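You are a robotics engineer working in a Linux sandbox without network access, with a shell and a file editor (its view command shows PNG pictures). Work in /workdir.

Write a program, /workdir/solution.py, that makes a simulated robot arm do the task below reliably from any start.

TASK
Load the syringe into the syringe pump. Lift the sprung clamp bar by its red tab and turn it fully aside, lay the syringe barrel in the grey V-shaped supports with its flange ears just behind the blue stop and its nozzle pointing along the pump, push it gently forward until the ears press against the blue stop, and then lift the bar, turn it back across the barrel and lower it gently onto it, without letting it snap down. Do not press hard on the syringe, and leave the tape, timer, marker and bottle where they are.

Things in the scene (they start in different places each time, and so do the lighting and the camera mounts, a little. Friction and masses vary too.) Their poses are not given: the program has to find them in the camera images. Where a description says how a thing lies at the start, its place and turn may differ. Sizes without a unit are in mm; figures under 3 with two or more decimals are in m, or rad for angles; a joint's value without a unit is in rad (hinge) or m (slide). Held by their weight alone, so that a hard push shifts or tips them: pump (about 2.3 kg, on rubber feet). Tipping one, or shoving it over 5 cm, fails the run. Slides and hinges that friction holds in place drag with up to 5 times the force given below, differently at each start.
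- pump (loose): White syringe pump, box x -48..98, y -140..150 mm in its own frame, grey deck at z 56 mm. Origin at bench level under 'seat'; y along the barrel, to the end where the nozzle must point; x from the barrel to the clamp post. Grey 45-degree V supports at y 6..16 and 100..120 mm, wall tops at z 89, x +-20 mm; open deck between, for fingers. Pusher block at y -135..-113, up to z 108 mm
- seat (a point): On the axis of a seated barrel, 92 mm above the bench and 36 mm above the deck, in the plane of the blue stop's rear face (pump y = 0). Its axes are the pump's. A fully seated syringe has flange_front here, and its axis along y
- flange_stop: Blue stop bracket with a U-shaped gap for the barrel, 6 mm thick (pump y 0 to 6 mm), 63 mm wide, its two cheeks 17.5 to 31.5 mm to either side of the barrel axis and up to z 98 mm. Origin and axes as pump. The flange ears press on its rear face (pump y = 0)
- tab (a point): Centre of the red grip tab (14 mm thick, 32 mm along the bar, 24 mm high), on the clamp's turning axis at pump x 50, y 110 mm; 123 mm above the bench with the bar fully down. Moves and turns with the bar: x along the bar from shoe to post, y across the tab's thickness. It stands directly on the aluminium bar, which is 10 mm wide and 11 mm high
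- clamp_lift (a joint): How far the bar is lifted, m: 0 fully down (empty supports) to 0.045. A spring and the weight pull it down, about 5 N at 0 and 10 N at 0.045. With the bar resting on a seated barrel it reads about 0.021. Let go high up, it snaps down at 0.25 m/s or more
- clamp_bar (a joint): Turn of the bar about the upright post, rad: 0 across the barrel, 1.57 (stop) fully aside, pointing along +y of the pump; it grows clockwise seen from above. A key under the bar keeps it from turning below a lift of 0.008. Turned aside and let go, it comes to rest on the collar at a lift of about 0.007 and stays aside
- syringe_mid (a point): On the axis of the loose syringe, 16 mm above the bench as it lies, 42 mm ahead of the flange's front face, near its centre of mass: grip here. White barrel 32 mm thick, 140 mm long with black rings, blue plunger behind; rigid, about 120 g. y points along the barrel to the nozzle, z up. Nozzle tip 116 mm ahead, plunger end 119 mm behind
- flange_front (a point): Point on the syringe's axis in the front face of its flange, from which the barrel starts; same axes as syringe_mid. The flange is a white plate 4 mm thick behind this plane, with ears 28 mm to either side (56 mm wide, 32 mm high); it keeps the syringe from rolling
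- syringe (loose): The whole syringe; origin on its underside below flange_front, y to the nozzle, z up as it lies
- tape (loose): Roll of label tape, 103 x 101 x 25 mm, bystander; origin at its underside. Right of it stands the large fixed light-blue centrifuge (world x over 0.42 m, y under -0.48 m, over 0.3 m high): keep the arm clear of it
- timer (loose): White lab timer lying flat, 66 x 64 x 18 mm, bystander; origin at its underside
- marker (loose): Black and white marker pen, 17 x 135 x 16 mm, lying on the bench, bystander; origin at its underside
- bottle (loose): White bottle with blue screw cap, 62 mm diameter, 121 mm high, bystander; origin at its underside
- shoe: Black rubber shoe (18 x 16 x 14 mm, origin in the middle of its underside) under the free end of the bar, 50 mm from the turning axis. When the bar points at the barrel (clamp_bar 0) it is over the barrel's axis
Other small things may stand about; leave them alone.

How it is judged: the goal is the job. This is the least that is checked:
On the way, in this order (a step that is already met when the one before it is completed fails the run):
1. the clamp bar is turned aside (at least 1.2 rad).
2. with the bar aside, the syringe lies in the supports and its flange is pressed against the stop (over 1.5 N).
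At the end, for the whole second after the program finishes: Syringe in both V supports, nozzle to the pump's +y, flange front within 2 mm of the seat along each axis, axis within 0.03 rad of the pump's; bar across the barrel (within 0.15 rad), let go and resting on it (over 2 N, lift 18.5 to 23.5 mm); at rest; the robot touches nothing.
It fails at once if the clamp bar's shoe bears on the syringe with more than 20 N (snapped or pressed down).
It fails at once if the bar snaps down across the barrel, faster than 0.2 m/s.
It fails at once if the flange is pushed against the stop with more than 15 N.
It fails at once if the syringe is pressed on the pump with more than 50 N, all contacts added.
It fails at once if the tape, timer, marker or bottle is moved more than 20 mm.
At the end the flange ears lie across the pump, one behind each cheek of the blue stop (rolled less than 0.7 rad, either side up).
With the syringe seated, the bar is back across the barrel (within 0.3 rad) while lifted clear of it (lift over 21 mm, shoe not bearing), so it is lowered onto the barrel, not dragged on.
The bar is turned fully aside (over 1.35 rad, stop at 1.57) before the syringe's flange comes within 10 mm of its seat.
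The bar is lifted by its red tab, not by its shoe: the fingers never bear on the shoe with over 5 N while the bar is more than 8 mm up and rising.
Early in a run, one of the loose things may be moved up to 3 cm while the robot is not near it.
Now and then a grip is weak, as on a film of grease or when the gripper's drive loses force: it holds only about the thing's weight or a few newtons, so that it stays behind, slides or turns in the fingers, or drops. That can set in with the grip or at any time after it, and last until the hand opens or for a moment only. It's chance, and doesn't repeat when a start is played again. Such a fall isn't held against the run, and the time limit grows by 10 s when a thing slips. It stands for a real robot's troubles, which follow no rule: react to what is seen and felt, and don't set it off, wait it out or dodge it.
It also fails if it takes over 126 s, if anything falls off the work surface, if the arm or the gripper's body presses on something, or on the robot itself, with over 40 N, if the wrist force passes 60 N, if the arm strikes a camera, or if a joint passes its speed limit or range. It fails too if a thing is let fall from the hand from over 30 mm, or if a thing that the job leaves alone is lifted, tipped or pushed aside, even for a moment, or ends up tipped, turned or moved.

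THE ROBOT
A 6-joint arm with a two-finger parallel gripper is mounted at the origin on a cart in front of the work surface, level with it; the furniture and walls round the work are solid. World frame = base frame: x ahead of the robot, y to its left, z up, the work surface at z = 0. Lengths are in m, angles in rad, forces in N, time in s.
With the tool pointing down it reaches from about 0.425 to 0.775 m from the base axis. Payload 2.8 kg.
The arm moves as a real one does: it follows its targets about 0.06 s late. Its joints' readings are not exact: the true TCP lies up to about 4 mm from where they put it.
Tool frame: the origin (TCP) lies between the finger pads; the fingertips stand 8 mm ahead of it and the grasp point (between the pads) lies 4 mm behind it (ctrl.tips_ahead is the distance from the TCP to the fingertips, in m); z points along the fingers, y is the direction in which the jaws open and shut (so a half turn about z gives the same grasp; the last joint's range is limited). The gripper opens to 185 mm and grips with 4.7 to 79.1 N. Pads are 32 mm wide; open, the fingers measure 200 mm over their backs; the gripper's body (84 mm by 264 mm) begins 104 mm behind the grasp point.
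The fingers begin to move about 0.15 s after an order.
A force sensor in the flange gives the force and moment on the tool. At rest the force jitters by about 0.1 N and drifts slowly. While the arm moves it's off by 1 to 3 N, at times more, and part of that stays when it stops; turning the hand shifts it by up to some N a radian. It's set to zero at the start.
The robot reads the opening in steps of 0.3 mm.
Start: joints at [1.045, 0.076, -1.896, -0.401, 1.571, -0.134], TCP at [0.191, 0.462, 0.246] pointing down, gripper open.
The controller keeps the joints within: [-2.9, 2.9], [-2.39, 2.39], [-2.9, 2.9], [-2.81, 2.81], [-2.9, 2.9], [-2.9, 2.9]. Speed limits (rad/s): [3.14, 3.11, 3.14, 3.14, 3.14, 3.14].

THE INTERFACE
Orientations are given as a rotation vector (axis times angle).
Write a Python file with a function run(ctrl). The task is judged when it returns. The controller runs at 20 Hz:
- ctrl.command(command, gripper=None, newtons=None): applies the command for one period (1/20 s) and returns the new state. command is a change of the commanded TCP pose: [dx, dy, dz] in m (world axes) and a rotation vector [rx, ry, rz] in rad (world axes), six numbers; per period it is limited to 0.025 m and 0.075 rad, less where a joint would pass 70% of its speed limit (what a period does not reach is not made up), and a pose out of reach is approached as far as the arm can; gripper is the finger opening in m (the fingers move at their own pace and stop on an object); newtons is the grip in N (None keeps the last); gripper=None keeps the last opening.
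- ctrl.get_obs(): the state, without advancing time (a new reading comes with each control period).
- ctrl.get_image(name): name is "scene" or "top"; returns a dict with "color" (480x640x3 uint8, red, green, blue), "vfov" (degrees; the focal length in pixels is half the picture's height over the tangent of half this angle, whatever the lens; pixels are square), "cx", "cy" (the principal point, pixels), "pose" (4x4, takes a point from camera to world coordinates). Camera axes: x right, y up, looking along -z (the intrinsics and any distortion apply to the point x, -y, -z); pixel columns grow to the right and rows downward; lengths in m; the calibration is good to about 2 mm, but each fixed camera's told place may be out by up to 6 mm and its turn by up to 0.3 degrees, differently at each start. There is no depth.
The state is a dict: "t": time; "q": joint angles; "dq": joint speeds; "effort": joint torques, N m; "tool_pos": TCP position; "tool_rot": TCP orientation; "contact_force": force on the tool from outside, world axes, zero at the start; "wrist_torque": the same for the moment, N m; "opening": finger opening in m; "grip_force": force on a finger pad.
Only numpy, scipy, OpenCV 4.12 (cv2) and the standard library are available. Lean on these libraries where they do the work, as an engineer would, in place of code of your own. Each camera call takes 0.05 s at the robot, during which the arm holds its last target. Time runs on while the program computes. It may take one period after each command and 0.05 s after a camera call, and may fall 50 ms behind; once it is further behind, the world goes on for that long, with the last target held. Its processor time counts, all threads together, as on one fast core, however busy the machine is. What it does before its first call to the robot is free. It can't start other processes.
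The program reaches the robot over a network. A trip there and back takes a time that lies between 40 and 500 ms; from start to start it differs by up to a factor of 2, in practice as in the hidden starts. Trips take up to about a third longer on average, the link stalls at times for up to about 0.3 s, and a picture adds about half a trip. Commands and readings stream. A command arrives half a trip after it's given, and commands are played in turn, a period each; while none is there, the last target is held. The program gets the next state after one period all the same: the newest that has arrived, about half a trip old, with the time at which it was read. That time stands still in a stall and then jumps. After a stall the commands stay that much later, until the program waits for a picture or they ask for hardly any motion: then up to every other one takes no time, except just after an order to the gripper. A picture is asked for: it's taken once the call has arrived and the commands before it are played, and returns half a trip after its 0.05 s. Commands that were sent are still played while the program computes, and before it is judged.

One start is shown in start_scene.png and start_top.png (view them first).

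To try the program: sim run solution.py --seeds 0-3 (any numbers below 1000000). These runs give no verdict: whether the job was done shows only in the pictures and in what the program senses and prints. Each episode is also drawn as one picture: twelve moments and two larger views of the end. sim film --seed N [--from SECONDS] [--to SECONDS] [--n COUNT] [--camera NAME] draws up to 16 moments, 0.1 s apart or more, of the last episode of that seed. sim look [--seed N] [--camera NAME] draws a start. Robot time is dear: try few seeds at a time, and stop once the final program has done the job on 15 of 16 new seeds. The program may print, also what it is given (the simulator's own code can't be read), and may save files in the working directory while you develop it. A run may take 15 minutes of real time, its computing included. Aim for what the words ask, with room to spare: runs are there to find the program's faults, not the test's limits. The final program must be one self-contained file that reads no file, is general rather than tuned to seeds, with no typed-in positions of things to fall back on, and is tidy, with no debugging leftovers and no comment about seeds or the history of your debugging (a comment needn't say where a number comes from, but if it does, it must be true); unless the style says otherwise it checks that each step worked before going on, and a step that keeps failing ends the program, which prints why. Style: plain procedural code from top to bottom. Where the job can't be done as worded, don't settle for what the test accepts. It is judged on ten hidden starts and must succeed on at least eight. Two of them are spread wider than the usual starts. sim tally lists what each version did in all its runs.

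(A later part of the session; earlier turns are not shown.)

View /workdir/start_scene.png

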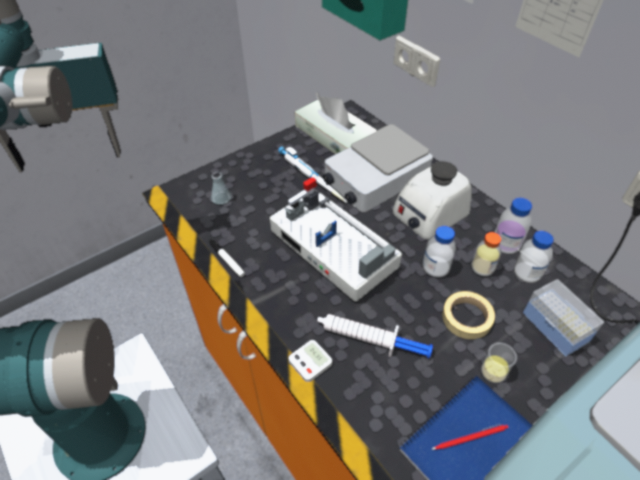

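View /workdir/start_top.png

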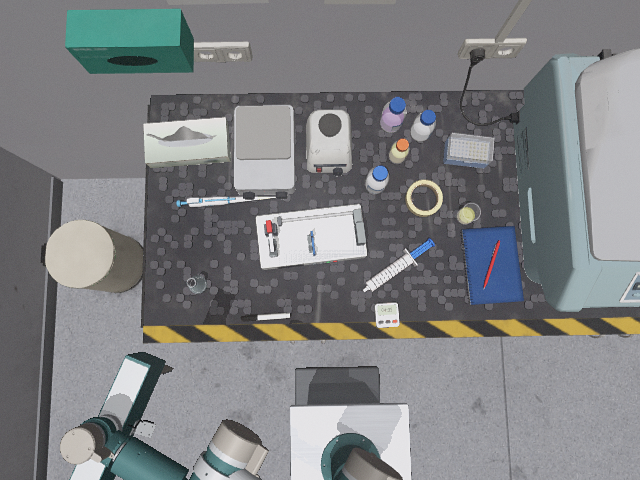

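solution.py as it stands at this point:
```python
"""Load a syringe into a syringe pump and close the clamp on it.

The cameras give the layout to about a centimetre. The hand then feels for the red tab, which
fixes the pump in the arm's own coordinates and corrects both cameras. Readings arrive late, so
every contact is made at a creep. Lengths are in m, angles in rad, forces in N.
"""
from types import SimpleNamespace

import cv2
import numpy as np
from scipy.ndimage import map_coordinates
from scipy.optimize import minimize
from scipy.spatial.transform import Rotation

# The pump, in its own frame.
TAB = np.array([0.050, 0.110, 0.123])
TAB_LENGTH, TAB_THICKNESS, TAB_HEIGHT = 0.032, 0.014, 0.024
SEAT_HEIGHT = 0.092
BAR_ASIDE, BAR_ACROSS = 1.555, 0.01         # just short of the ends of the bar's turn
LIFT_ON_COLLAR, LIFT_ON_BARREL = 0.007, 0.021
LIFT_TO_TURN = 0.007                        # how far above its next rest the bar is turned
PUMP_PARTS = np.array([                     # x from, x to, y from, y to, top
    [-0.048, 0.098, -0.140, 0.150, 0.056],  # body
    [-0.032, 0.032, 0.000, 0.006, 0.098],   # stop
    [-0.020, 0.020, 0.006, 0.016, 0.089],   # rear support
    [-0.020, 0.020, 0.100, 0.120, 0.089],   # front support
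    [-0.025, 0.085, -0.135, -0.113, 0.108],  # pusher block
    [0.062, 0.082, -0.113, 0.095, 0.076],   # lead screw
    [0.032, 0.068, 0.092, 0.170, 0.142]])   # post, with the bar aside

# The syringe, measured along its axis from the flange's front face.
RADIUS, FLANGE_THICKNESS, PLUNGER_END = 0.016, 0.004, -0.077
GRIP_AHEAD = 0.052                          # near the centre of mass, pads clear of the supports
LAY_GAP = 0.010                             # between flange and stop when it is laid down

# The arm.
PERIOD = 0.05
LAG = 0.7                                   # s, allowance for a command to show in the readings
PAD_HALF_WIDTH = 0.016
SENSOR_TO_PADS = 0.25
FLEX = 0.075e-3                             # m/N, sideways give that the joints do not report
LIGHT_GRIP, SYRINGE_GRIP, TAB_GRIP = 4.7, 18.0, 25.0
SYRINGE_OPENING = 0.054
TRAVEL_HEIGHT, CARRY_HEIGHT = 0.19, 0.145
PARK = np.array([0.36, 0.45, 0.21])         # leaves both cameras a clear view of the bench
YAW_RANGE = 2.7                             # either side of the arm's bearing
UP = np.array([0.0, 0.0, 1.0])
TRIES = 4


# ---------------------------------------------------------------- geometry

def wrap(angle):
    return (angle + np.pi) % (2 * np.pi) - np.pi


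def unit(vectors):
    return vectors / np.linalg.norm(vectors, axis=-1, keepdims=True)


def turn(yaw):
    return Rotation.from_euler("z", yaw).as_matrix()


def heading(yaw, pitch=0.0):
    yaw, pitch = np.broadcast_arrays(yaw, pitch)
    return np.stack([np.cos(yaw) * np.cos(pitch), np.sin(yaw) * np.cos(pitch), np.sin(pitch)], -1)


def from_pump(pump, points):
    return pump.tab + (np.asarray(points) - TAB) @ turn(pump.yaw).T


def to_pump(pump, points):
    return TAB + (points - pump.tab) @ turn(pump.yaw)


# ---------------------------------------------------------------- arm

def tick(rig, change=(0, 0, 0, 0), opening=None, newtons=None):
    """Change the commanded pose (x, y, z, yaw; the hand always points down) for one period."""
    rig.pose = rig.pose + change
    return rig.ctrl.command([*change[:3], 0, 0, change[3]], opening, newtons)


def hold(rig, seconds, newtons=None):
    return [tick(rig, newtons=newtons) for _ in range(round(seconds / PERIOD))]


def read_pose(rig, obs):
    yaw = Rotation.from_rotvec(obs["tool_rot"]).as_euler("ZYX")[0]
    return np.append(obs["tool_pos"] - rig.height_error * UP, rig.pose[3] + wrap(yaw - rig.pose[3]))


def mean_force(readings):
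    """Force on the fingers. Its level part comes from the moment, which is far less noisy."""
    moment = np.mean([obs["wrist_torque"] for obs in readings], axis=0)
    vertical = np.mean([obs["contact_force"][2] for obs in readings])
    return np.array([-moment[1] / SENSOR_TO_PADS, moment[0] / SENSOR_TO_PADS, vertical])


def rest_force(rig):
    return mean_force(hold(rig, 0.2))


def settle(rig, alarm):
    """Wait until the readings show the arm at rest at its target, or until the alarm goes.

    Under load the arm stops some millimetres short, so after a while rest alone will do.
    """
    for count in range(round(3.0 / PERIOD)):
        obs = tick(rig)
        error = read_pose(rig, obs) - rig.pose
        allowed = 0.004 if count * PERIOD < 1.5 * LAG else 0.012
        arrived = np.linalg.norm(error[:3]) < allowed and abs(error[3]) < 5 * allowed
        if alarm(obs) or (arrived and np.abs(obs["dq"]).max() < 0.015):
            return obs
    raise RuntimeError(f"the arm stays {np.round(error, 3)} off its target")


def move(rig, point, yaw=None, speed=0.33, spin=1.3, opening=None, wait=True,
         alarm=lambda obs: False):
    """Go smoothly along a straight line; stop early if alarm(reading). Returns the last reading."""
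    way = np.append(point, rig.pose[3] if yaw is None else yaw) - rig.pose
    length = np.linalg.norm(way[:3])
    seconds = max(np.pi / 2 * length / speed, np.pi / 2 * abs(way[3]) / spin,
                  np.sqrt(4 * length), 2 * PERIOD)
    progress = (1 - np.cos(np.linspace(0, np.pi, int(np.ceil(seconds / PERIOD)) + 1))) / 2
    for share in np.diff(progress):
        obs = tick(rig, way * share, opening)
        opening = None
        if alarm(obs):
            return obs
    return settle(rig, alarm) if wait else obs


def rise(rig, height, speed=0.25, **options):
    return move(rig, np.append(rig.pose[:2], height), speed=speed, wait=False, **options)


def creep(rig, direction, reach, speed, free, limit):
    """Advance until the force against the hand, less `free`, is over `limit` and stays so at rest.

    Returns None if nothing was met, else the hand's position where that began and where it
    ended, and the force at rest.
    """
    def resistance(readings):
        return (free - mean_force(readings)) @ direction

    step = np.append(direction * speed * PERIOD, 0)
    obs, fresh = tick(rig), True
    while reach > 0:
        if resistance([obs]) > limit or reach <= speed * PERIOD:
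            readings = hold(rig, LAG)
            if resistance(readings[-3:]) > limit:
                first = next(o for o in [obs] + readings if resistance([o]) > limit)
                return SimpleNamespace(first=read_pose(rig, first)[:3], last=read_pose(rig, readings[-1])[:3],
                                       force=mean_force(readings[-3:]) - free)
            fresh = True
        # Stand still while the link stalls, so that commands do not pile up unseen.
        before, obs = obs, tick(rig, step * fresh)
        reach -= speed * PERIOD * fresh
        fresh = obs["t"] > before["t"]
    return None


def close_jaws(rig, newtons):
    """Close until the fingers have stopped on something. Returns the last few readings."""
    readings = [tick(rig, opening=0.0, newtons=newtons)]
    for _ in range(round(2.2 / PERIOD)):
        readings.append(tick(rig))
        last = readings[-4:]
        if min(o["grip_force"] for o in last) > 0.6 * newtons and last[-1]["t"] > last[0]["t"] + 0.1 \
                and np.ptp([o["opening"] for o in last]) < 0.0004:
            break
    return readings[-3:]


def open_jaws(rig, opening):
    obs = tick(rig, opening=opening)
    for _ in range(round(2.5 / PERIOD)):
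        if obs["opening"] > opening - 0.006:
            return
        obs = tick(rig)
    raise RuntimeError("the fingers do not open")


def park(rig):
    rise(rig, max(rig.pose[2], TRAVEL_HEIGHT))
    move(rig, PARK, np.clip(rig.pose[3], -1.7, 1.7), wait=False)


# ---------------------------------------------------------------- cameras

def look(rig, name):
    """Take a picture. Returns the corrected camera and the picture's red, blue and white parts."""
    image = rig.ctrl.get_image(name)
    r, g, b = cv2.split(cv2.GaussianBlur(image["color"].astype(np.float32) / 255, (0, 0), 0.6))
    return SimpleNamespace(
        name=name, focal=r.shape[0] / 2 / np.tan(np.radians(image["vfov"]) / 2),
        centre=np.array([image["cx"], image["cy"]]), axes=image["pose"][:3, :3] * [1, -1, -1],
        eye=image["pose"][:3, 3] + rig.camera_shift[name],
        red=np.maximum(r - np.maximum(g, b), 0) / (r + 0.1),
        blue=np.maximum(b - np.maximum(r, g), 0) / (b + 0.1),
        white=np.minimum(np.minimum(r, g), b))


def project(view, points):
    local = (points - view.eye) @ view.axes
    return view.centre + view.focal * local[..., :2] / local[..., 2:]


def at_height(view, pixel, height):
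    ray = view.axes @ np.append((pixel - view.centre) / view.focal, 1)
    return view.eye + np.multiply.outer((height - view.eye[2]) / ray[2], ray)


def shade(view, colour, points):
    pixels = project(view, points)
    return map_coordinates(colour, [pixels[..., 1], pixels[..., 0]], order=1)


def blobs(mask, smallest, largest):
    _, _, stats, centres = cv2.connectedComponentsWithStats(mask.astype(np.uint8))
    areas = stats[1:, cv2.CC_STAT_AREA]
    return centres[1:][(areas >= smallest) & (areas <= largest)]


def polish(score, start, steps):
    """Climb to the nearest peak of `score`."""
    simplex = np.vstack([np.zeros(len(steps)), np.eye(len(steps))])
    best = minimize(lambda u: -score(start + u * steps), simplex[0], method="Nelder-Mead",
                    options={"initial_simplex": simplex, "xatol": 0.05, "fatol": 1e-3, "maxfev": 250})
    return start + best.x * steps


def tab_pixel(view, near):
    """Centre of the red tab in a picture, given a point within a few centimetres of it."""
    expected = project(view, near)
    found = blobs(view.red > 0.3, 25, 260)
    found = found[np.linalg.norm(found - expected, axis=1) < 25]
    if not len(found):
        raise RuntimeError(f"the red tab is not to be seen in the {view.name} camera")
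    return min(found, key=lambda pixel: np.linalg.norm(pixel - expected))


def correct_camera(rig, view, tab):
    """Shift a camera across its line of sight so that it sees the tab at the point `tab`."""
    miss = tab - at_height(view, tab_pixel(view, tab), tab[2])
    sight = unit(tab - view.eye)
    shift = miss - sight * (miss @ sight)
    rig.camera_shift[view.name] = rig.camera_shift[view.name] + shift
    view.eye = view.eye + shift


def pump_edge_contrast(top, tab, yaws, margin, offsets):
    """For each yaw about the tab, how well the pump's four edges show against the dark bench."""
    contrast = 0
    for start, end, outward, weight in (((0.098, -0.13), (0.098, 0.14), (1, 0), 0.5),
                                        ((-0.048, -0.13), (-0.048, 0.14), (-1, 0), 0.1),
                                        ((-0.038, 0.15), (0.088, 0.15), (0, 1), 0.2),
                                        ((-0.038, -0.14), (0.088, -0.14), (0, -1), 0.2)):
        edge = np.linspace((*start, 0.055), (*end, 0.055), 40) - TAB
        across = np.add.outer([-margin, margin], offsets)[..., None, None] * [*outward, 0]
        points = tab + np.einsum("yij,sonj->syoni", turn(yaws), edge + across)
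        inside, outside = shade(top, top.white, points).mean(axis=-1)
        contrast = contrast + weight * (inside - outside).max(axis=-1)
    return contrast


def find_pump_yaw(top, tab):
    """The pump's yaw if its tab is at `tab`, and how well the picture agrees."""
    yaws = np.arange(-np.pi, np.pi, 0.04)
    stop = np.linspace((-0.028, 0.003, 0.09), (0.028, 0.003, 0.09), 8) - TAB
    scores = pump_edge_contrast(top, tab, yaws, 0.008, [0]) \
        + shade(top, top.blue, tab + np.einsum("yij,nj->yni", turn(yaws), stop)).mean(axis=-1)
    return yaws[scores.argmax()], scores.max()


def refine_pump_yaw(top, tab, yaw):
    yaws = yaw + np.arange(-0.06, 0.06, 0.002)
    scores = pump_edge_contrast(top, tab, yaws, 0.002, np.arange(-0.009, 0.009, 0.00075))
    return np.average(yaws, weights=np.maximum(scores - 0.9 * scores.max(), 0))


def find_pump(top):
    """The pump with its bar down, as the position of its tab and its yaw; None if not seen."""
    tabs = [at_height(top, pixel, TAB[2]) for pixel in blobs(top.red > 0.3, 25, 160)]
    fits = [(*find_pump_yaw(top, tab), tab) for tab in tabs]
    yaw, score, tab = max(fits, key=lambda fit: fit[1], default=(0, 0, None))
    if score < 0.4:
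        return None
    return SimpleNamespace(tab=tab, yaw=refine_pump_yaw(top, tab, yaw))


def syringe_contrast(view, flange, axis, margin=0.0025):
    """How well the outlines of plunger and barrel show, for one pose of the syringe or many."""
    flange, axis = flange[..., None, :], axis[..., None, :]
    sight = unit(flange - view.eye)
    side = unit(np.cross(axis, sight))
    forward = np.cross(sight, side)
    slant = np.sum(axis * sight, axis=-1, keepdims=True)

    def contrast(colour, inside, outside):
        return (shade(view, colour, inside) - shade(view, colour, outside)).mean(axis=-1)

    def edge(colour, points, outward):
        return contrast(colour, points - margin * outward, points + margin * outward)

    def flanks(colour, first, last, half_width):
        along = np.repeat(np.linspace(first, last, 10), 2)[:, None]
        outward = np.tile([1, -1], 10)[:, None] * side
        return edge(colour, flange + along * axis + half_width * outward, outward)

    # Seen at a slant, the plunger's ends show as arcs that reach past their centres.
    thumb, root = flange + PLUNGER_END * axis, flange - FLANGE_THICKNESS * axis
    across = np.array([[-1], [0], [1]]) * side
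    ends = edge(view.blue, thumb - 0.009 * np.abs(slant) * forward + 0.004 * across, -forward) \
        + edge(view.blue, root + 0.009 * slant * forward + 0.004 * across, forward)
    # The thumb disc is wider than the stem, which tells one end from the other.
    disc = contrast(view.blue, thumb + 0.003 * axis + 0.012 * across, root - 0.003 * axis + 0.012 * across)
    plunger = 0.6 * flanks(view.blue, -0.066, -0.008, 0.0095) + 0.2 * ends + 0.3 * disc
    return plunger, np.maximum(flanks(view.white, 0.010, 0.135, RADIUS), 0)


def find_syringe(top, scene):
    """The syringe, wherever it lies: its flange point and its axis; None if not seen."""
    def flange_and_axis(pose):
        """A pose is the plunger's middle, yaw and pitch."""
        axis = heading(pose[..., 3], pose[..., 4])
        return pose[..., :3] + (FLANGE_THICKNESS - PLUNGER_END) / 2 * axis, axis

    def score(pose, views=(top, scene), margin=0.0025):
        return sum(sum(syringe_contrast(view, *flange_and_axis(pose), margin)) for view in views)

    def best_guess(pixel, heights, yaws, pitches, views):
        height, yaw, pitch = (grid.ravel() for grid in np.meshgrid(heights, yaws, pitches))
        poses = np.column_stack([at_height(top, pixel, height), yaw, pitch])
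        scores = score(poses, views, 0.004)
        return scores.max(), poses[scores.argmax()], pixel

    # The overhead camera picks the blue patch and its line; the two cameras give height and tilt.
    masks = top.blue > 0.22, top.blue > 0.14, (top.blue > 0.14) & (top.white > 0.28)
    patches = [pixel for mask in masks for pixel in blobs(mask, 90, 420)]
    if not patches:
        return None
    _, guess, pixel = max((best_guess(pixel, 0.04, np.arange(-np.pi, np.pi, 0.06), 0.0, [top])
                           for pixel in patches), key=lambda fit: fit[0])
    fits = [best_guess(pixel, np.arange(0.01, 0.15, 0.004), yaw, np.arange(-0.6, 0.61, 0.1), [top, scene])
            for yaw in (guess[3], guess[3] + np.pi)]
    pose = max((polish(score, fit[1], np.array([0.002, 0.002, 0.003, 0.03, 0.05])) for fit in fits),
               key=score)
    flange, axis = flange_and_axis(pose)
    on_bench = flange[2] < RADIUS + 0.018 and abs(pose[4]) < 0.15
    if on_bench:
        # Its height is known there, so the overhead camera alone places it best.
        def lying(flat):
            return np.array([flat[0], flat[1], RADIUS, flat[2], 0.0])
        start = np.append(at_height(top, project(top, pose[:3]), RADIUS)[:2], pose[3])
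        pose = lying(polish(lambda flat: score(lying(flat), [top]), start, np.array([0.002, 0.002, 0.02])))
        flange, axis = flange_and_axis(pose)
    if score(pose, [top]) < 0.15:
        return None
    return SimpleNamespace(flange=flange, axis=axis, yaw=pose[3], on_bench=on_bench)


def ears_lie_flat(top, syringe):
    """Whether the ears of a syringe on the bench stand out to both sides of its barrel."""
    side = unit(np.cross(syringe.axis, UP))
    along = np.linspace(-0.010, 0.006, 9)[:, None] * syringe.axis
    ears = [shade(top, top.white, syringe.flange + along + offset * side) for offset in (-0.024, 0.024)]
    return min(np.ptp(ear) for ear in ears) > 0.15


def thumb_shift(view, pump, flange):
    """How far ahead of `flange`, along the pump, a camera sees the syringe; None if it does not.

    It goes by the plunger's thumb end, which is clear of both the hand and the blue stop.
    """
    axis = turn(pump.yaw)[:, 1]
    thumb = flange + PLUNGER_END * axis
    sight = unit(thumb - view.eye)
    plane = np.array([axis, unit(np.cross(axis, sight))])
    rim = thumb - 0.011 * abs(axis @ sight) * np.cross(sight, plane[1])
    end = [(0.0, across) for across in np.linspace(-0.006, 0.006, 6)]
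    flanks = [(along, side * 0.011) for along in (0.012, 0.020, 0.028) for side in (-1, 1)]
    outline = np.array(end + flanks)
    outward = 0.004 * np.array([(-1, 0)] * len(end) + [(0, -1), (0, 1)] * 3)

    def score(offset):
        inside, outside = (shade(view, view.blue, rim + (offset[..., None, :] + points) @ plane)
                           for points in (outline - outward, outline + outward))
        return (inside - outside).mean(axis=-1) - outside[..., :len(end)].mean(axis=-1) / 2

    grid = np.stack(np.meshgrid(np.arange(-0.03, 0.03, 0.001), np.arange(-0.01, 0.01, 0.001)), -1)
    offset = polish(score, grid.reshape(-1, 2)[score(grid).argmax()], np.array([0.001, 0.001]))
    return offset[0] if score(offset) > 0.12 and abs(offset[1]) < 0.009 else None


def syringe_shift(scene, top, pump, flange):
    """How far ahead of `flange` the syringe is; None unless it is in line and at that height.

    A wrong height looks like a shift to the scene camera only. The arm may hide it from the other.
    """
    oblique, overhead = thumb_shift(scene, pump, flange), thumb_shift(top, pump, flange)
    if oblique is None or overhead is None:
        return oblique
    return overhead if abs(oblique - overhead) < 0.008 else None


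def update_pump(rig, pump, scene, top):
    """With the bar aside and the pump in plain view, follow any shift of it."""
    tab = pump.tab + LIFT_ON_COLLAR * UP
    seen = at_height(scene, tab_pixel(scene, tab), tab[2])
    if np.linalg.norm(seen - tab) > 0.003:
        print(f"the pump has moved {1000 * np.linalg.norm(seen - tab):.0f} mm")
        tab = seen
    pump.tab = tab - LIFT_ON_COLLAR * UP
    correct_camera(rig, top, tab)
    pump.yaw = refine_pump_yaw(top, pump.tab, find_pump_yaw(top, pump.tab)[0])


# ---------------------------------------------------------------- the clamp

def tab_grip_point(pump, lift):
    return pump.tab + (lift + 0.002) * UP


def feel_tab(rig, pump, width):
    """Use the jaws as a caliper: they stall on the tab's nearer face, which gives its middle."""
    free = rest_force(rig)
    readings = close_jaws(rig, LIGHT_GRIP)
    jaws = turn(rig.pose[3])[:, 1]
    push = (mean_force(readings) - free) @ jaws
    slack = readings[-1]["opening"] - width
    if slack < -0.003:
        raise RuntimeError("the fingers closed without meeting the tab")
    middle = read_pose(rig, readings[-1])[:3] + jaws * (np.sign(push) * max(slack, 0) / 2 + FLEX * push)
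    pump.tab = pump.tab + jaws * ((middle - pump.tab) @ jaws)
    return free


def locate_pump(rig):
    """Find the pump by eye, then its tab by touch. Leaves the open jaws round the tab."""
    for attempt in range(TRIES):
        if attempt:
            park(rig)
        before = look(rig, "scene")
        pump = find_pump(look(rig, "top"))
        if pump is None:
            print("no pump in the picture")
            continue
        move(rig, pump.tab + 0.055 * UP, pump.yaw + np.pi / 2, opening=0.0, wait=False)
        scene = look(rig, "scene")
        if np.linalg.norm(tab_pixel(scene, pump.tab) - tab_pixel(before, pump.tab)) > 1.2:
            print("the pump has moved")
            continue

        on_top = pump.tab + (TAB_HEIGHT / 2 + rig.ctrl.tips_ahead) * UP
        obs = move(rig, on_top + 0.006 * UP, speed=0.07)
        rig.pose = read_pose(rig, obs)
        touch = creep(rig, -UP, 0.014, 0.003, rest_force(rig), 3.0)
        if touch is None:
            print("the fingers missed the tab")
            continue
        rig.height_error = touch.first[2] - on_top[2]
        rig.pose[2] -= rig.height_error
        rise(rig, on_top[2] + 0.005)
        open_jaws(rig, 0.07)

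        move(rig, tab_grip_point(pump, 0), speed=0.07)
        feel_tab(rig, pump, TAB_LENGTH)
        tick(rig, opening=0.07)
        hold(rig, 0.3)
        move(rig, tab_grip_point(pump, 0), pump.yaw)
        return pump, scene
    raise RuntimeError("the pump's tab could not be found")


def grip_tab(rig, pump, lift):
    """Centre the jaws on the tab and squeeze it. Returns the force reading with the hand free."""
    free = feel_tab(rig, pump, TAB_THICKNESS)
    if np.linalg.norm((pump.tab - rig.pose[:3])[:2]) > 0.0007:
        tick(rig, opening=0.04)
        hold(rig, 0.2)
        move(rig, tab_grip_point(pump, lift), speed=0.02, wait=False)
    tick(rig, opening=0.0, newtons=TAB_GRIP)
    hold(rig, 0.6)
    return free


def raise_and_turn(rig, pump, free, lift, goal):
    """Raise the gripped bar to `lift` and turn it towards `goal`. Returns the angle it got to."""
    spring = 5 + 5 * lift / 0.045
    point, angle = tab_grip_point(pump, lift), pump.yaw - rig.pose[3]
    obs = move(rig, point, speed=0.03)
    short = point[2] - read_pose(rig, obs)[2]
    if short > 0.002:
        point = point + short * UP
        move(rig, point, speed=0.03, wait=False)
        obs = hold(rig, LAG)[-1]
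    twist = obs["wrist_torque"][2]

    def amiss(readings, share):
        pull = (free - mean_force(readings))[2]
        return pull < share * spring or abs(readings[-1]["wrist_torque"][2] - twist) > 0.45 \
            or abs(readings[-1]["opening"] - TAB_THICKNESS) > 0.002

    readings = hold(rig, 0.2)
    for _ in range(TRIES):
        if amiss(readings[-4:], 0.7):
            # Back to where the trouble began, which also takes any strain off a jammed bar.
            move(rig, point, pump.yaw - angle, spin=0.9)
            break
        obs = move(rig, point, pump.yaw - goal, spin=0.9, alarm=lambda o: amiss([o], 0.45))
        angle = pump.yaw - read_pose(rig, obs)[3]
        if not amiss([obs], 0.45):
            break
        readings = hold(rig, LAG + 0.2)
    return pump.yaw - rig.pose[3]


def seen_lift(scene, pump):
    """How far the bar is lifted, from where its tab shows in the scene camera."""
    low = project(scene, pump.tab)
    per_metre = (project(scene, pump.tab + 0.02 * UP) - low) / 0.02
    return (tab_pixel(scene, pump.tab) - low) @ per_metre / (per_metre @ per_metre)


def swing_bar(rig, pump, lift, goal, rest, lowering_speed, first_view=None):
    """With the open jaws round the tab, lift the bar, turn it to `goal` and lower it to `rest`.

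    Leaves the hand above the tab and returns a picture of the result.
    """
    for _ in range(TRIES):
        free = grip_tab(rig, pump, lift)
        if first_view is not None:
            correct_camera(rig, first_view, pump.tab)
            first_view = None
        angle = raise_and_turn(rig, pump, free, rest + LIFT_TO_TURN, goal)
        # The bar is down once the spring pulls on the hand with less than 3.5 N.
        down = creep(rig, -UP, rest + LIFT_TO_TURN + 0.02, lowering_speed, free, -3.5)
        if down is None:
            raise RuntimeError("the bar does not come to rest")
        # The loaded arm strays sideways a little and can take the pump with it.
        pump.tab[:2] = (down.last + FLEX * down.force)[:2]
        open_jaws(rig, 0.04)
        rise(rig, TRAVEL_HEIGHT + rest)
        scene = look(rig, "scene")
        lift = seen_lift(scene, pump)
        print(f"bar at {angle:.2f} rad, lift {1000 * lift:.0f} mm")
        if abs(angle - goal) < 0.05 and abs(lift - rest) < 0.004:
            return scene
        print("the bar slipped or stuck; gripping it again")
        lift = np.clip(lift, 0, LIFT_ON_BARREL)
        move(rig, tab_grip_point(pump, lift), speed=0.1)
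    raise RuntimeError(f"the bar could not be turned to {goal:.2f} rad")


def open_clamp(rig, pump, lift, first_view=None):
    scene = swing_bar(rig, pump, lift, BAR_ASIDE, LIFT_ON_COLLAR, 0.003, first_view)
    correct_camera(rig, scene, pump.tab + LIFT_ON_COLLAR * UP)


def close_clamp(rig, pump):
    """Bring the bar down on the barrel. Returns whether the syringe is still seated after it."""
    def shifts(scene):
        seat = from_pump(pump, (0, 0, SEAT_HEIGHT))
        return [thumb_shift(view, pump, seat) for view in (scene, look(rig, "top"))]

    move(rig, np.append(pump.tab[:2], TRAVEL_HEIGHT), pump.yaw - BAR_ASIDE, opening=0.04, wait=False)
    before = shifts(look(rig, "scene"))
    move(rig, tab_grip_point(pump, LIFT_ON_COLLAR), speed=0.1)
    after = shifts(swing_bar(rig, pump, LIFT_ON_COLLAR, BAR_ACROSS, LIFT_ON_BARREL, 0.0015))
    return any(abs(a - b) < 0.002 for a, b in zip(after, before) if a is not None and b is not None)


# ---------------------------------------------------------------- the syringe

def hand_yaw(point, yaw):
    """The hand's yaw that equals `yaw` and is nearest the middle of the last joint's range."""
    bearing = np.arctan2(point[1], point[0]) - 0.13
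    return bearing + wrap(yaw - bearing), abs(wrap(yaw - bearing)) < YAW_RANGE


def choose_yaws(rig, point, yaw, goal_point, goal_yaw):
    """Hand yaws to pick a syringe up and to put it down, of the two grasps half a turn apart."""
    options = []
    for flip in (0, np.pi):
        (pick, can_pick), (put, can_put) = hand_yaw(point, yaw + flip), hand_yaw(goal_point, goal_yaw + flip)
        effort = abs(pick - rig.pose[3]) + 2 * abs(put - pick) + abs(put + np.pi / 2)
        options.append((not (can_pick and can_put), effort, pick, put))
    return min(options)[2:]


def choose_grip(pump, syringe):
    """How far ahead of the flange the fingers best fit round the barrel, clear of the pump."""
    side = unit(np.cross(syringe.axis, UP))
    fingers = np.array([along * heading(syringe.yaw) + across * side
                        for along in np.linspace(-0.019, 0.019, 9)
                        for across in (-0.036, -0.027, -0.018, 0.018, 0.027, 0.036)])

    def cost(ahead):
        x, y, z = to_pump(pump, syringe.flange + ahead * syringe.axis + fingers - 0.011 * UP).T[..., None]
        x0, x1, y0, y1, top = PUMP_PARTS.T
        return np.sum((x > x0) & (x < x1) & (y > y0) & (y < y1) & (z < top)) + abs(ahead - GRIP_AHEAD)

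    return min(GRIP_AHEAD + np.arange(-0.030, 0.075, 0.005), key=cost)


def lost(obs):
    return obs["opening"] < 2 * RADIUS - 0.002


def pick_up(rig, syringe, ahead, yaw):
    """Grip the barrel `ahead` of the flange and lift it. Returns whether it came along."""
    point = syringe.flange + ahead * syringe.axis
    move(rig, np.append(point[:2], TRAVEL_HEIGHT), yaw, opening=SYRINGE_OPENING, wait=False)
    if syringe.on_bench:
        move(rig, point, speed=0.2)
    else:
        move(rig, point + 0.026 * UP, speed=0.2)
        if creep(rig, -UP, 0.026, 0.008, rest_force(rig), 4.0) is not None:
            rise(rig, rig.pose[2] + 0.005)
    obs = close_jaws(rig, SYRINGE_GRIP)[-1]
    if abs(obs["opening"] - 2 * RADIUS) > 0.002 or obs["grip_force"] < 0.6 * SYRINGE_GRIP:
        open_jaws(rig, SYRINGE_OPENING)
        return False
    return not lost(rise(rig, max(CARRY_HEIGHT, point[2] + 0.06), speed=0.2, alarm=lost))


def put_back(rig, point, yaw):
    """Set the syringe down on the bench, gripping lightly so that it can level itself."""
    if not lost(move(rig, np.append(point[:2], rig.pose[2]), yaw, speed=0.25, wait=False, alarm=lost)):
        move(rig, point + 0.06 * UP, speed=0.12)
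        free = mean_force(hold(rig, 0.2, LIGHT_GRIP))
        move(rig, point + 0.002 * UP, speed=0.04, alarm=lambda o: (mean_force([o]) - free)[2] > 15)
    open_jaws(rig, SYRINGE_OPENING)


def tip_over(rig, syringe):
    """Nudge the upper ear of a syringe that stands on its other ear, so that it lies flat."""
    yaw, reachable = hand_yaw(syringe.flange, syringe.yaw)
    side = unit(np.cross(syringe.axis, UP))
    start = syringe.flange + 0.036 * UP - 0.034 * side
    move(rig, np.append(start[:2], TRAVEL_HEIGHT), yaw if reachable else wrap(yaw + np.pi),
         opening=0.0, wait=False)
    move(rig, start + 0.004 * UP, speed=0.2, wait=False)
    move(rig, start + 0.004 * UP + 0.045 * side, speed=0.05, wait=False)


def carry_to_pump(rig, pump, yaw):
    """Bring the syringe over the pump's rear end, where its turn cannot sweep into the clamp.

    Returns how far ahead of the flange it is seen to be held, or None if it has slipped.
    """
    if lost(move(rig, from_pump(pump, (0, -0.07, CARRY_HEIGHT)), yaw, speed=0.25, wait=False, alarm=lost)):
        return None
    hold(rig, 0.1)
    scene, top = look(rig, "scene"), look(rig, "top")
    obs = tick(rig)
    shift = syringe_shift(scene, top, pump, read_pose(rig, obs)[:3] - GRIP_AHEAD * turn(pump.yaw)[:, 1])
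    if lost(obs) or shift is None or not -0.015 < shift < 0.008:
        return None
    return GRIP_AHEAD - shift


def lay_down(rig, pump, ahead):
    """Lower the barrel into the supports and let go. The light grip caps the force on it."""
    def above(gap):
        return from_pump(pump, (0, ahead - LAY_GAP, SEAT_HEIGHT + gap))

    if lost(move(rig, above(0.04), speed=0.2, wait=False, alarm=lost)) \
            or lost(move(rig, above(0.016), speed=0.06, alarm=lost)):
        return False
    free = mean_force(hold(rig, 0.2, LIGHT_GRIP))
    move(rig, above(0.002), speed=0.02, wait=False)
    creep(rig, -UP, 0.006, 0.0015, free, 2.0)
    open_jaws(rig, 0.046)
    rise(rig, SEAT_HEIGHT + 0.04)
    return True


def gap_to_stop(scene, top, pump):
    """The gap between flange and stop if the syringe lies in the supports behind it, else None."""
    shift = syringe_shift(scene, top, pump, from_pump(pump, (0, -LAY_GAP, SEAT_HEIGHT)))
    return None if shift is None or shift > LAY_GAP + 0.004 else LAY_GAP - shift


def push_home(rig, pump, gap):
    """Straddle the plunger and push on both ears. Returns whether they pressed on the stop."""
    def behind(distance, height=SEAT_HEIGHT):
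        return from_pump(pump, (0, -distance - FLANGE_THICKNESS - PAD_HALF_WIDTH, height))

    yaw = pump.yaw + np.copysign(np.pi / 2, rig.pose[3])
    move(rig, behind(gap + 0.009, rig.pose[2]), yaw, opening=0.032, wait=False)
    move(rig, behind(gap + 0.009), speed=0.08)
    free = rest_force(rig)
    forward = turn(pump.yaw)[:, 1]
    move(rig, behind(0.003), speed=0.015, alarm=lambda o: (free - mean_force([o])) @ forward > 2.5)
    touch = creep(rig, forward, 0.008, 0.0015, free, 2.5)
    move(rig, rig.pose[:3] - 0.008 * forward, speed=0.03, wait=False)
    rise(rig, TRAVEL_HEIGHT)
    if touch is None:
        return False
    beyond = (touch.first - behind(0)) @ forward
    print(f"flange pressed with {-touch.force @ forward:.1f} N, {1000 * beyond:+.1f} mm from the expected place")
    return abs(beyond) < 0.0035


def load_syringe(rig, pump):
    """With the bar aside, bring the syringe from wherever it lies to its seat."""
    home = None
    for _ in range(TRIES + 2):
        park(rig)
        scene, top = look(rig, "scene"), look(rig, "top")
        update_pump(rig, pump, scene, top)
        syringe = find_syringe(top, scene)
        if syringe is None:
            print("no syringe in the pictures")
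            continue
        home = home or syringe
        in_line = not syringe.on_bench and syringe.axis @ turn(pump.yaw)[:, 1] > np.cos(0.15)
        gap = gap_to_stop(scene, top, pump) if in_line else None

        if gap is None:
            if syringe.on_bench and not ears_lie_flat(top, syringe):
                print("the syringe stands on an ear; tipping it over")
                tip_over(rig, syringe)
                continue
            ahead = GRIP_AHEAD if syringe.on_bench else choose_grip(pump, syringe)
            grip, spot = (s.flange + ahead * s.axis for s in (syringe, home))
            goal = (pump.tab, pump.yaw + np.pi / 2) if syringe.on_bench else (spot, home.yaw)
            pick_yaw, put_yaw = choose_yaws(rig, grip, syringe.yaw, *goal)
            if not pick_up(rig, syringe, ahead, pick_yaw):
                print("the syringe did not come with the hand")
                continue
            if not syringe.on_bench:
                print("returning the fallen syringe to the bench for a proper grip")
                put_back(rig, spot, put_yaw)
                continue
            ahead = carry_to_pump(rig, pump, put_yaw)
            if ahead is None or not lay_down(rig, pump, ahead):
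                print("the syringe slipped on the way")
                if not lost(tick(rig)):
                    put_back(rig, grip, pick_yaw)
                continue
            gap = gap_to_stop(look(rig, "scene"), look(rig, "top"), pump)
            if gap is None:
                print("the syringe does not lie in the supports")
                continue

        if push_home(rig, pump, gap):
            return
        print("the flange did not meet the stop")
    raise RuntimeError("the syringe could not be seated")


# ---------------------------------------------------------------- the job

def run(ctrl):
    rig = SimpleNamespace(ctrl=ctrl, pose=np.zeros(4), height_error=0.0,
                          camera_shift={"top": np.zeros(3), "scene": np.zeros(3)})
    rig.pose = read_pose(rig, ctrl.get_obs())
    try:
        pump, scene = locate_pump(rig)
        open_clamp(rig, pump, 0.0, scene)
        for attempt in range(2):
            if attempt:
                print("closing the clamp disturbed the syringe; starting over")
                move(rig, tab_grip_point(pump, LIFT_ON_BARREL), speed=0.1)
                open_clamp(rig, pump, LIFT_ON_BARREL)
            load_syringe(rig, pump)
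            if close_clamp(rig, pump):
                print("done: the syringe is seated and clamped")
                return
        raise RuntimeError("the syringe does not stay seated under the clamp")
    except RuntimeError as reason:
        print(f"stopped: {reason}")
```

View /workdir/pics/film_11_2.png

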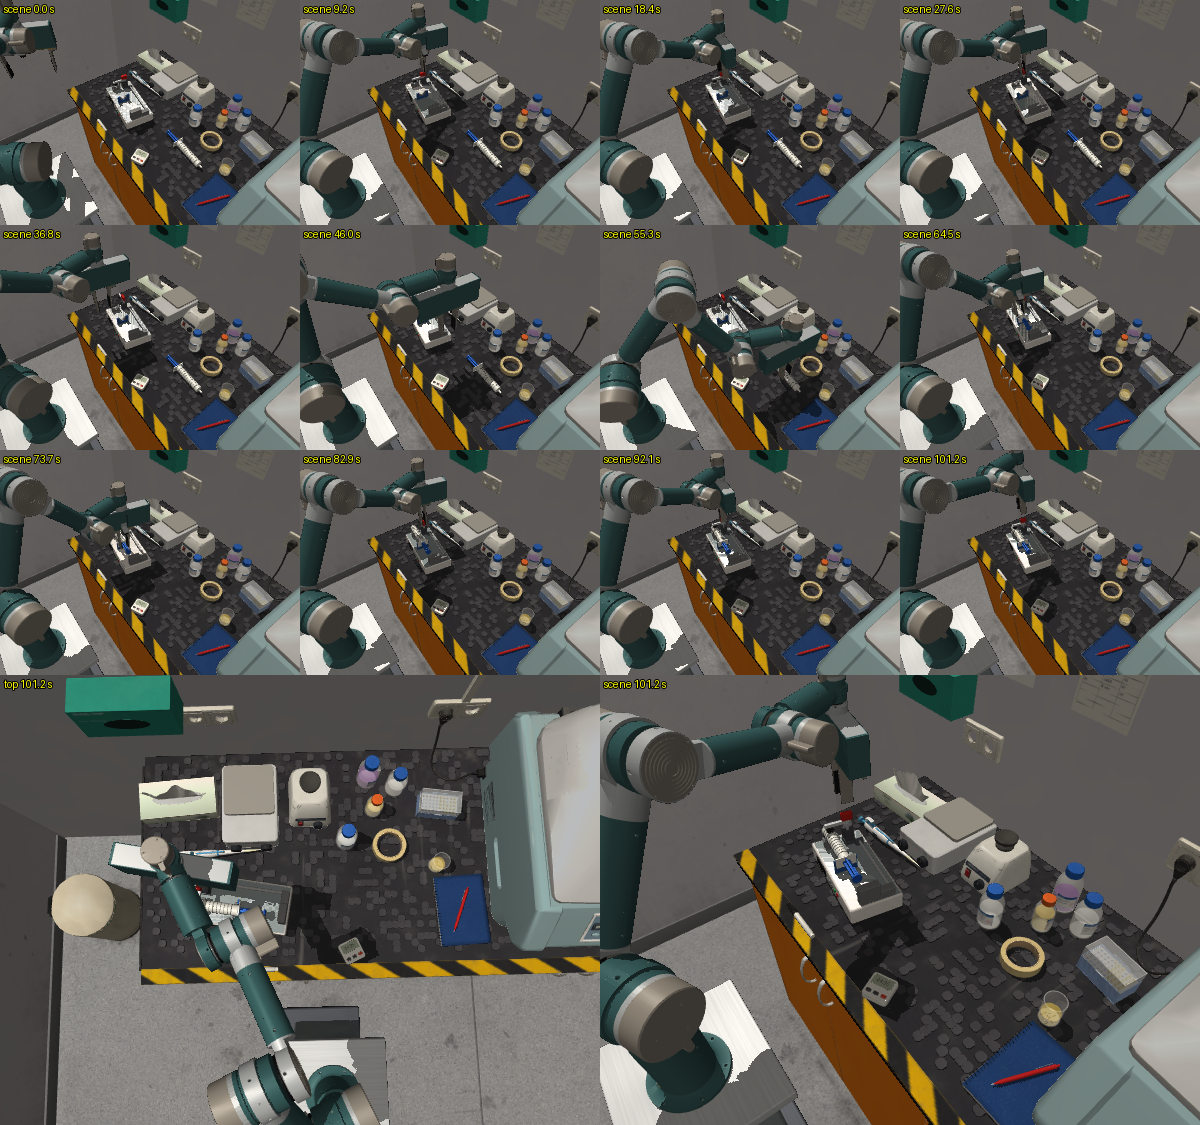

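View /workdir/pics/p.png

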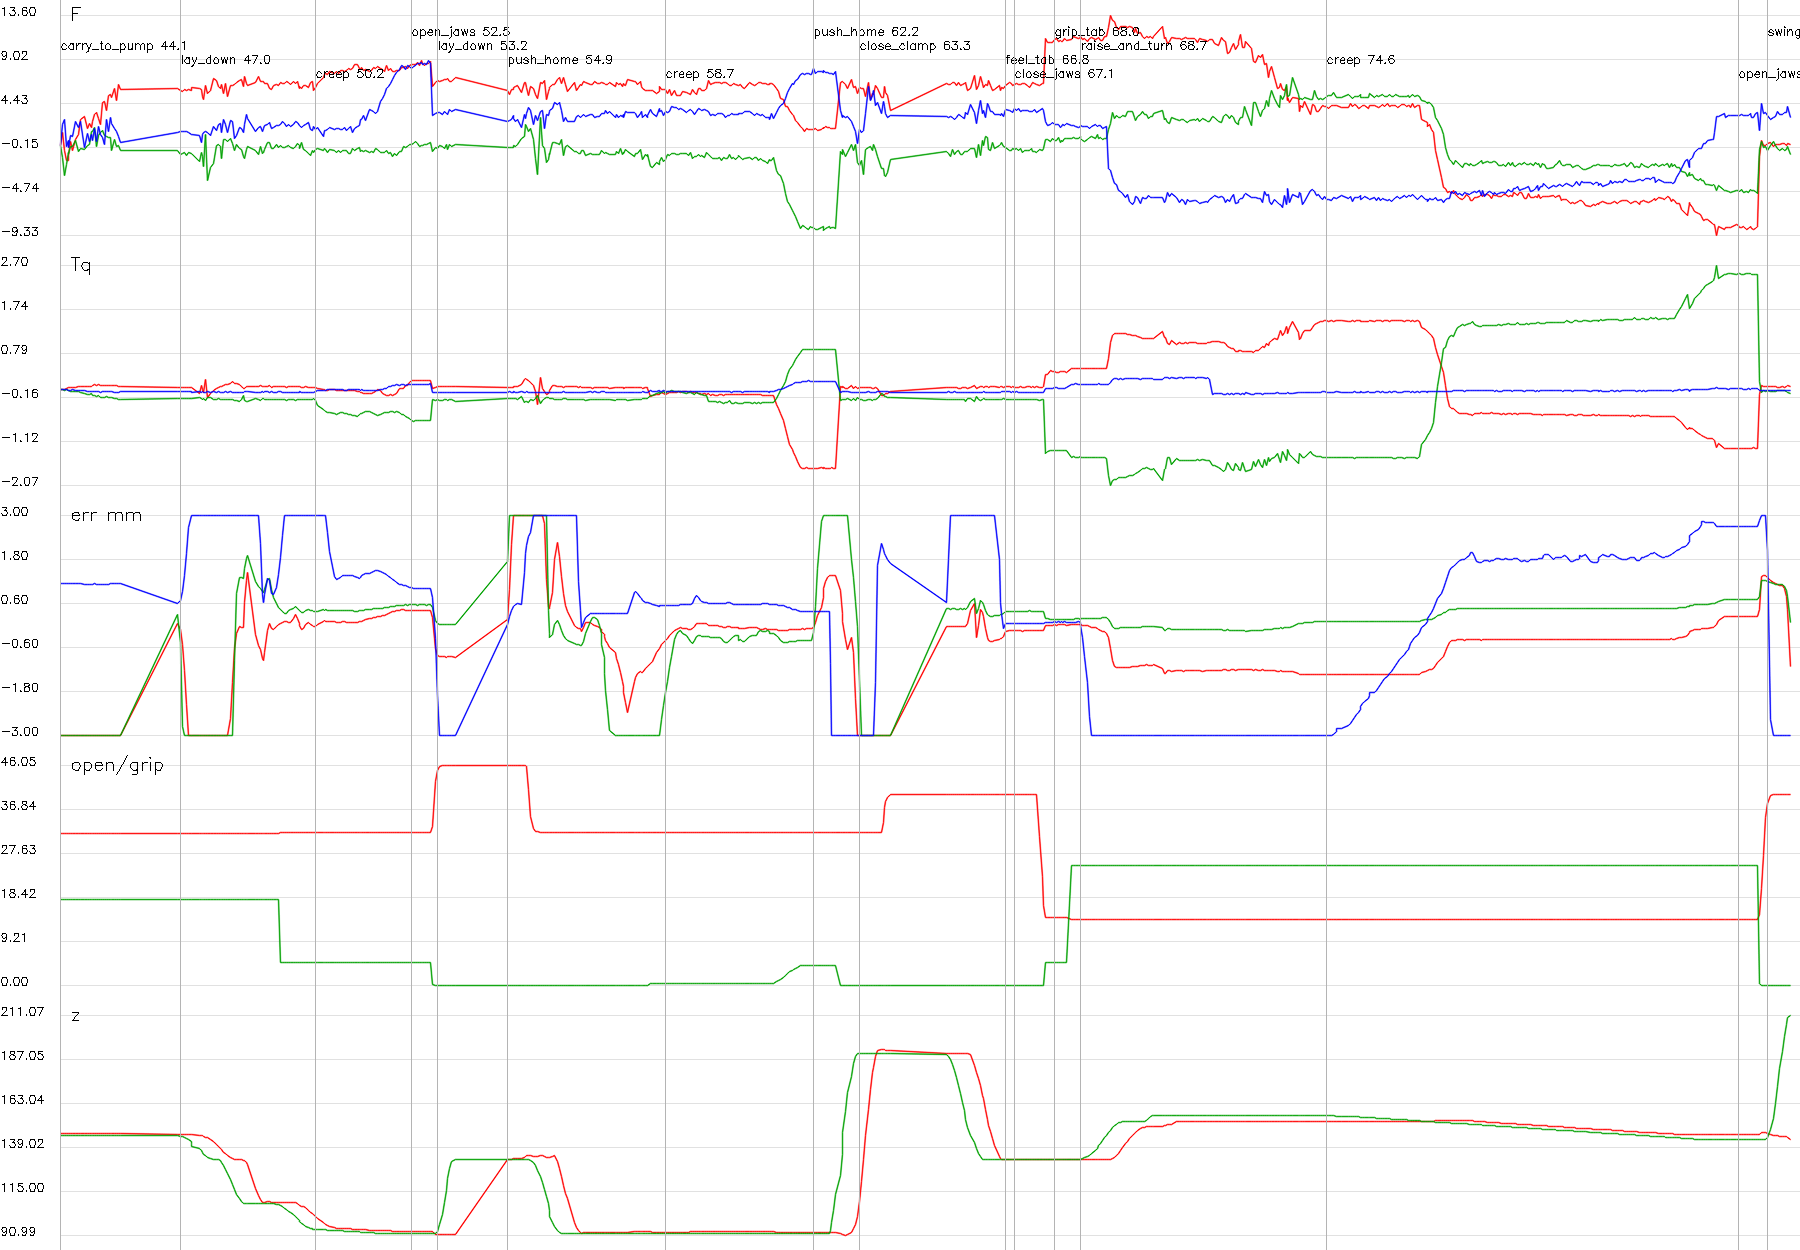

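```bash
cd /workdir; python3 - <<'E'
s=open('solution.py').read()
def rep(a,b):
    global s
    assert s.count(a)>=1,a
    s=s.replace(a,b)
def cut(a,b,new):
    global s
    i=s.index(a); j=s.index(b,i); s=s[:i]+new+s[j:]
rep('''        if not amiss([obs], 0.45):
            break
''','''        if not amiss([obs], 0.45):
            # The first of the way down is clear, and mostly goes into reversing the joints.
            move(rig, np.append(point[:2], read_pose(rig, obs)[2] - 0.0025), speed=0.01, wait=False)
            break
''')
rep("abs(lift - rest) < 0.004","abs(lift - rest) < 0.0045")
cut('def hand_yaw','def choose_grip','''def hand_yaws(rig, stations):
    """The hand's yaw at each station (point, heading of the syringe) of one grasp.

    Of the two grasps half a turn apart, takes the one that turns least within the joint's range.
    """
    bearings = np.array([np.arctan2(point[1], point[0]) - WRIST_OFFSET for point, _ in stations])
    options = []
    for flip in (0, np.pi):
        wrist = wrap(np.array([yaw for _, yaw in stations]) + flip - bearings)
        yaws = bearings + wrist
        turning = abs(yaws[0] - rig.pose[3]) + 2 * np.abs(np.diff(yaws)).sum() + abs(yaws[-1] + np.pi / 2)
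        options.append((max(np.abs(wrist).max(), YAW_RANGE), turning, list(yaws)))
    return min(options)[2]


''')
rep("YAW_RANGE = 2.7                             # either side of the arm's bearing\n",
"YAW_RANGE = 2.7                             # of the hand, either side of the first joint's angle\nWRIST_OFFSET = 0.13                         # bearing of the hand less the first joint's angle\n")
cut('def pick_up','def carry_to_pump','''def reach_for(rig, point, yaw, careful):
    """Put the open jaws round the barrel; if `careful`, feeling for anything under the fingers."""
    move(rig, np.append(point[:2], TRAVEL_HEIGHT), yaw, opening=SYRINGE_OPENING, wait=False)
    if not careful:
        move(rig, point, speed=0.2)
        return
    move(rig, point + 0.026 * UP, speed=0.2)
    blocked = creep(rig, -UP, 0.026, 0.008, rest_force(rig), 4.0)
    if blocked is not None:
        rise(rig, blocked.first[2] + 0.001)


def grip_and_lift(rig):
    """Grip the barrel and lift it. Returns whether it came along."""
    obs = close_jaws(rig, SYRINGE_GRIP)[-1]
    if abs(obs["opening"] - 2 * RADIUS) > 0.002 or obs["grip_force"] < 0.6 * SYRINGE_GRIP:
        open_jaws(rig, SYRINGE_OPENING)
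        return False
    return not lost(rise(rig, max(CARRY_HEIGHT, rig.pose[2] + 0.07), speed=0.2, alarm=lost))


def put_back(rig, point, yaw):
    """Set the syringe on the bench, gripped lightly so that it levels. Returns whether it got there."""
    if lost(move(rig, np.append(point[:2], rig.pose[2]), yaw, speed=0.25, wait=False, alarm=lost)) \\
            or lost(move(rig, point + 0.05 * UP, speed=0.15, alarm=lost)):
        return False
    free = mean_force(hold(rig, 0.2, LIGHT_GRIP))
    obs = move(rig, point + 0.002 * UP, speed=0.04, alarm=lambda o: (mean_force([o]) - free)[2] > 15)
    open_jaws(rig, SYRINGE_OPENING)
    return not lost(obs)


def tip_over(rig, syringe):
    """Nudge the upper ear of a syringe that stands on its other ear, so that it lies flat."""
    side = unit(np.cross(syringe.axis, UP))
    start = syringe.flange + 0.04 * UP - 0.034 * side
    yaw, = hand_yaws(rig, [(start, syringe.yaw)])
    move(rig, np.append(start[:2], TRAVEL_HEIGHT), yaw, opening=0.0, wait=False)
    move(rig, start, speed=0.2, wait=False)
    move(rig, start + 0.045 * side, speed=0.05, wait=False)


''')
cut('def load_syringe','# ---------------------------------------------------------------- the job','''def fetch(rig, pump, syringe, home):
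    """Pick the syringe up and lay it in the supports. Returns whether it stayed in the hand.

    One that has fallen where it cannot be gripped level and at the usual place goes by way of
    `home`, where it first lay on the bench.
    """
    fallen = not syringe.on_bench or np.linalg.norm(syringe.flange - home.flange) > 0.02
    ahead = choose_grip(pump, syringe) if fallen else GRIP_AHEAD
    regrip = not syringe.on_bench or abs(ahead - GRIP_AHEAD) > 0.001
    stations = [(syringe.flange + ahead * syringe.axis, syringe.yaw)]
    if regrip:
        stations.append((home.flange + ahead * home.axis, home.yaw))
    yaws = hand_yaws(rig, stations + [(pump.tab, pump.yaw + np.pi / 2)])

    reach_for(rig, stations[0][0], yaws[0], careful=fallen)
    if not grip_and_lift(rig):
        return False
    if regrip:
        print("returning the fallen syringe to the bench for a proper grip")
        if not put_back(rig, stations[1][0], yaws[1]):
            return False
        move(rig, home.flange + GRIP_AHEAD * home.axis, speed=0.06, wait=False)
        if not grip_and_lift(rig):
            return False
    picked_at = np.append(rig.pose[:2], RADIUS)
    ahead = carry_to_pump(rig, pump, yaws[-1])
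    if ahead is not None:
        return lay_down(rig, pump, ahead)
    if not lost(tick(rig)):
        put_back(rig, picked_at, yaws[-2])
    return False


def load_syringe(rig, pump):
    """With the bar aside, bring the syringe from wherever it lies to its seat."""
    home = None
    for _ in range(TRIES + 2):
        park(rig)
        scene, top = look(rig, "scene"), look(rig, "top")
        update_pump(rig, pump, scene, top)
        syringe = find_syringe(top, scene)
        if syringe is None:
            print("no syringe in the pictures")
            continue
        if syringe.on_bench and not ears_lie_flat(top, syringe):
            print("the syringe stands on an ear; tipping it over")
            tip_over(rig, syringe)
            continue
        if home is None and syringe.on_bench:
            home = syringe

        in_line = not syringe.on_bench and syringe.axis @ turn(pump.yaw)[:, 1] > np.cos(0.15)
        gap = gap_to_stop(scene, top, pump) if in_line else None
        if gap is None:
            if home is None:
                raise RuntimeError("the syringe is neither on the bench nor in the supports")
            if not fetch(rig, pump, syringe, home):
                print("the syringe slipped; looking for it again")
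                continue
            gap = gap_to_stop(look(rig, "scene"), look(rig, "top"), pump)
        if gap is None:
            print("the syringe does not lie in the supports")
        elif push_home(rig, pump, gap):
            return
        else:
            print("the flange did not meet the stop")
    raise RuntimeError("the syringe could not be seated")


''')
open('solution.py','w').write(s)
E
cat > mkinj.py <<'E'
import sys
# each fault: (function name, nth entry into it, ticks in, opening, ticks open)
faults=eval(sys.argv[1])
inj='''
_F=%r; _S={'last':None,'n':{},'k':0,'open':0}
def _inject(s,w,a):
    if w!=_S['last']: _S['last']=w; _S['n'][w]=_S['n'].get(w,0)+1; _S['k']=0
    _S['k']+=1
    for f in _F:
        if (w,_S['n'][w],_S['k'])==f[:3]: print('INJECT',f); _S['open']=f[4]; return (a[0],f[3],None)
    if _S['open']:
        _S['open']-=1
        if a[1] is not None: _S['open']=0
        elif not _S['open']: return (a[0],0.0,None)
    return a
'''%faults
open('inj.py','w').write(open('solution.py').read()+open('harness.py').read()+inj)
E
cat > r.sh <<'E'
sim run $1 --seeds $2 2>&1 | sed 's/np.float64//g; s/array//g; s/namespace//' | grep -v refine_pump | cut -c1-200
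E
python3 mkinj.py "[('raise_and_turn',1,6,0.016,6),('lay_down',1,1,0.04,8)]"; sh r.sh inj.py 7
```

```text
seed 7: ran (113.87 s, 1.23 s of it while the program computed)
  peaks (forces smoothed over 0.04 s; joint_speed as a share of its limit): {'wrist_N': 11.81, 'joint_speed': 0.63}
  printed:
    0.0     find_pump (tab=([0.6098, 0.256 , 0.123 ]), yaw=(-0.10862239899082524))
    2.9 the pump has moved
    5.2     find_pump (tab=([0.6325, 0.264 , 0.123 ]), yaw=(-0.1069626024265432))
    12.9     creep (first=([0.6329, 0.2645, 0.1431]), last=([0.6332, 0.2646, 0.1429]), force=([-5.7065, -2.051 ,  8.8949]))
    20.8 INJECT ('raise_and_turn', 1, 6, 0.016, 6)
    22.7     creep (first=([0.6296, 0.2659, 0.1397]), last=([0.6296, 0.2659, 0.1397]), force=([ 1.656 , -1.0271, -1.6948]))
    23.8 bar at 0.00 rad, lift 1 mm
    23.8 the bar slipped or stuck; gripping it again
    36.8     creep (first=([0.6318, 0.2663, 0.1329]), last=([0.6323, 0.2664, 0.1328]), force=([-11.0549,  -5.5852,   0.671 ]))
    37.9 bar at 1.56 rad, lift 9 mm
    40.0 the pump has moved 5 mm
    40.0     find_syringe (flange=([ 0.4879, -0.0826,  0.016 ]), axis=([-0.5884, -0.8086,  0.    ]), yaw=(-2.1998460016284493), on_bench=np.True_)
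    52.0     thumb_shift 0.004908117294311556
    52.0     thumb_shift 0.00621330261230472
    52.0 INJECT ('lay_down', 1, 1, 0.04, 8)
    52.9 the syringe slipped; looking for it again
    55.0     find_syringe (flange=([0.5629, 0.065 , 0.1076]), axis=([ 0.1295,  0.9693, -0.209 ]), yaw=(1.438023387917341), on_bench=np.False_)
    55.0     choose_grip 0.052000000000000005
    63.3     creep None
    64.5 the syringe slipped; looking for it again
    67.1     find_syringe (flange=([0.5721, 0.0654, 0.107 ]), axis=([ 0.0478,  0.9774, -0.2058]), yaw=(1.5219415370511256), on_bench=np.False_)
    67.1     choose_grip 0.052000000000000005
    75.2     creep None
    76.4 the syringe slipped; looking for it again
    78.9     find_syringe (flange=([0.5808, 0.0675, 0.1078]), axis=([-0.0475,  0.9835, -0.1747]), yaw=(1.6190287335947096), on_bench=np.False_)
    78.9     choose_grip 0.052000000000000005
    86.9     creep None
    88.3 the syringe slipped; looking for it again
    90.8     find_syringe (flange=([0.5887, 0.0692, 0.1077]), axis=([-0.1154,  0.9751, -0.1892]), yaw=(1.6885947168944786), on_bench=np.False_)
    90.8     choose_grip 0.052000000000000005
    99.0     creep None
    100.2 the syringe slipped; looking for it again
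    102.7     find_syringe (flange=([0.5955, 0.0728, 0.1039]), axis=([-0.1847,  0.978 , -0.0973]), yaw=(1.7574990024052348), on_bench=np.False_)
    102.7     choose_grip 0.052000000000000005
    110.9     creep None
    112.2 the syringe slipped; looking for it again
    112.2 stopped: the syringe could not be seated
    112.2 shift {'top': ([-0.0008,  0.0053,  0.0006]), 'scene': ([-0.0011,  0.0012,  0.0005])} dz 6.034897082057844e-05
    112.2 logs/0.0897.pkl
seed 7 drawn, picture: /workdir/pics/film_12_7.png
1 run
```

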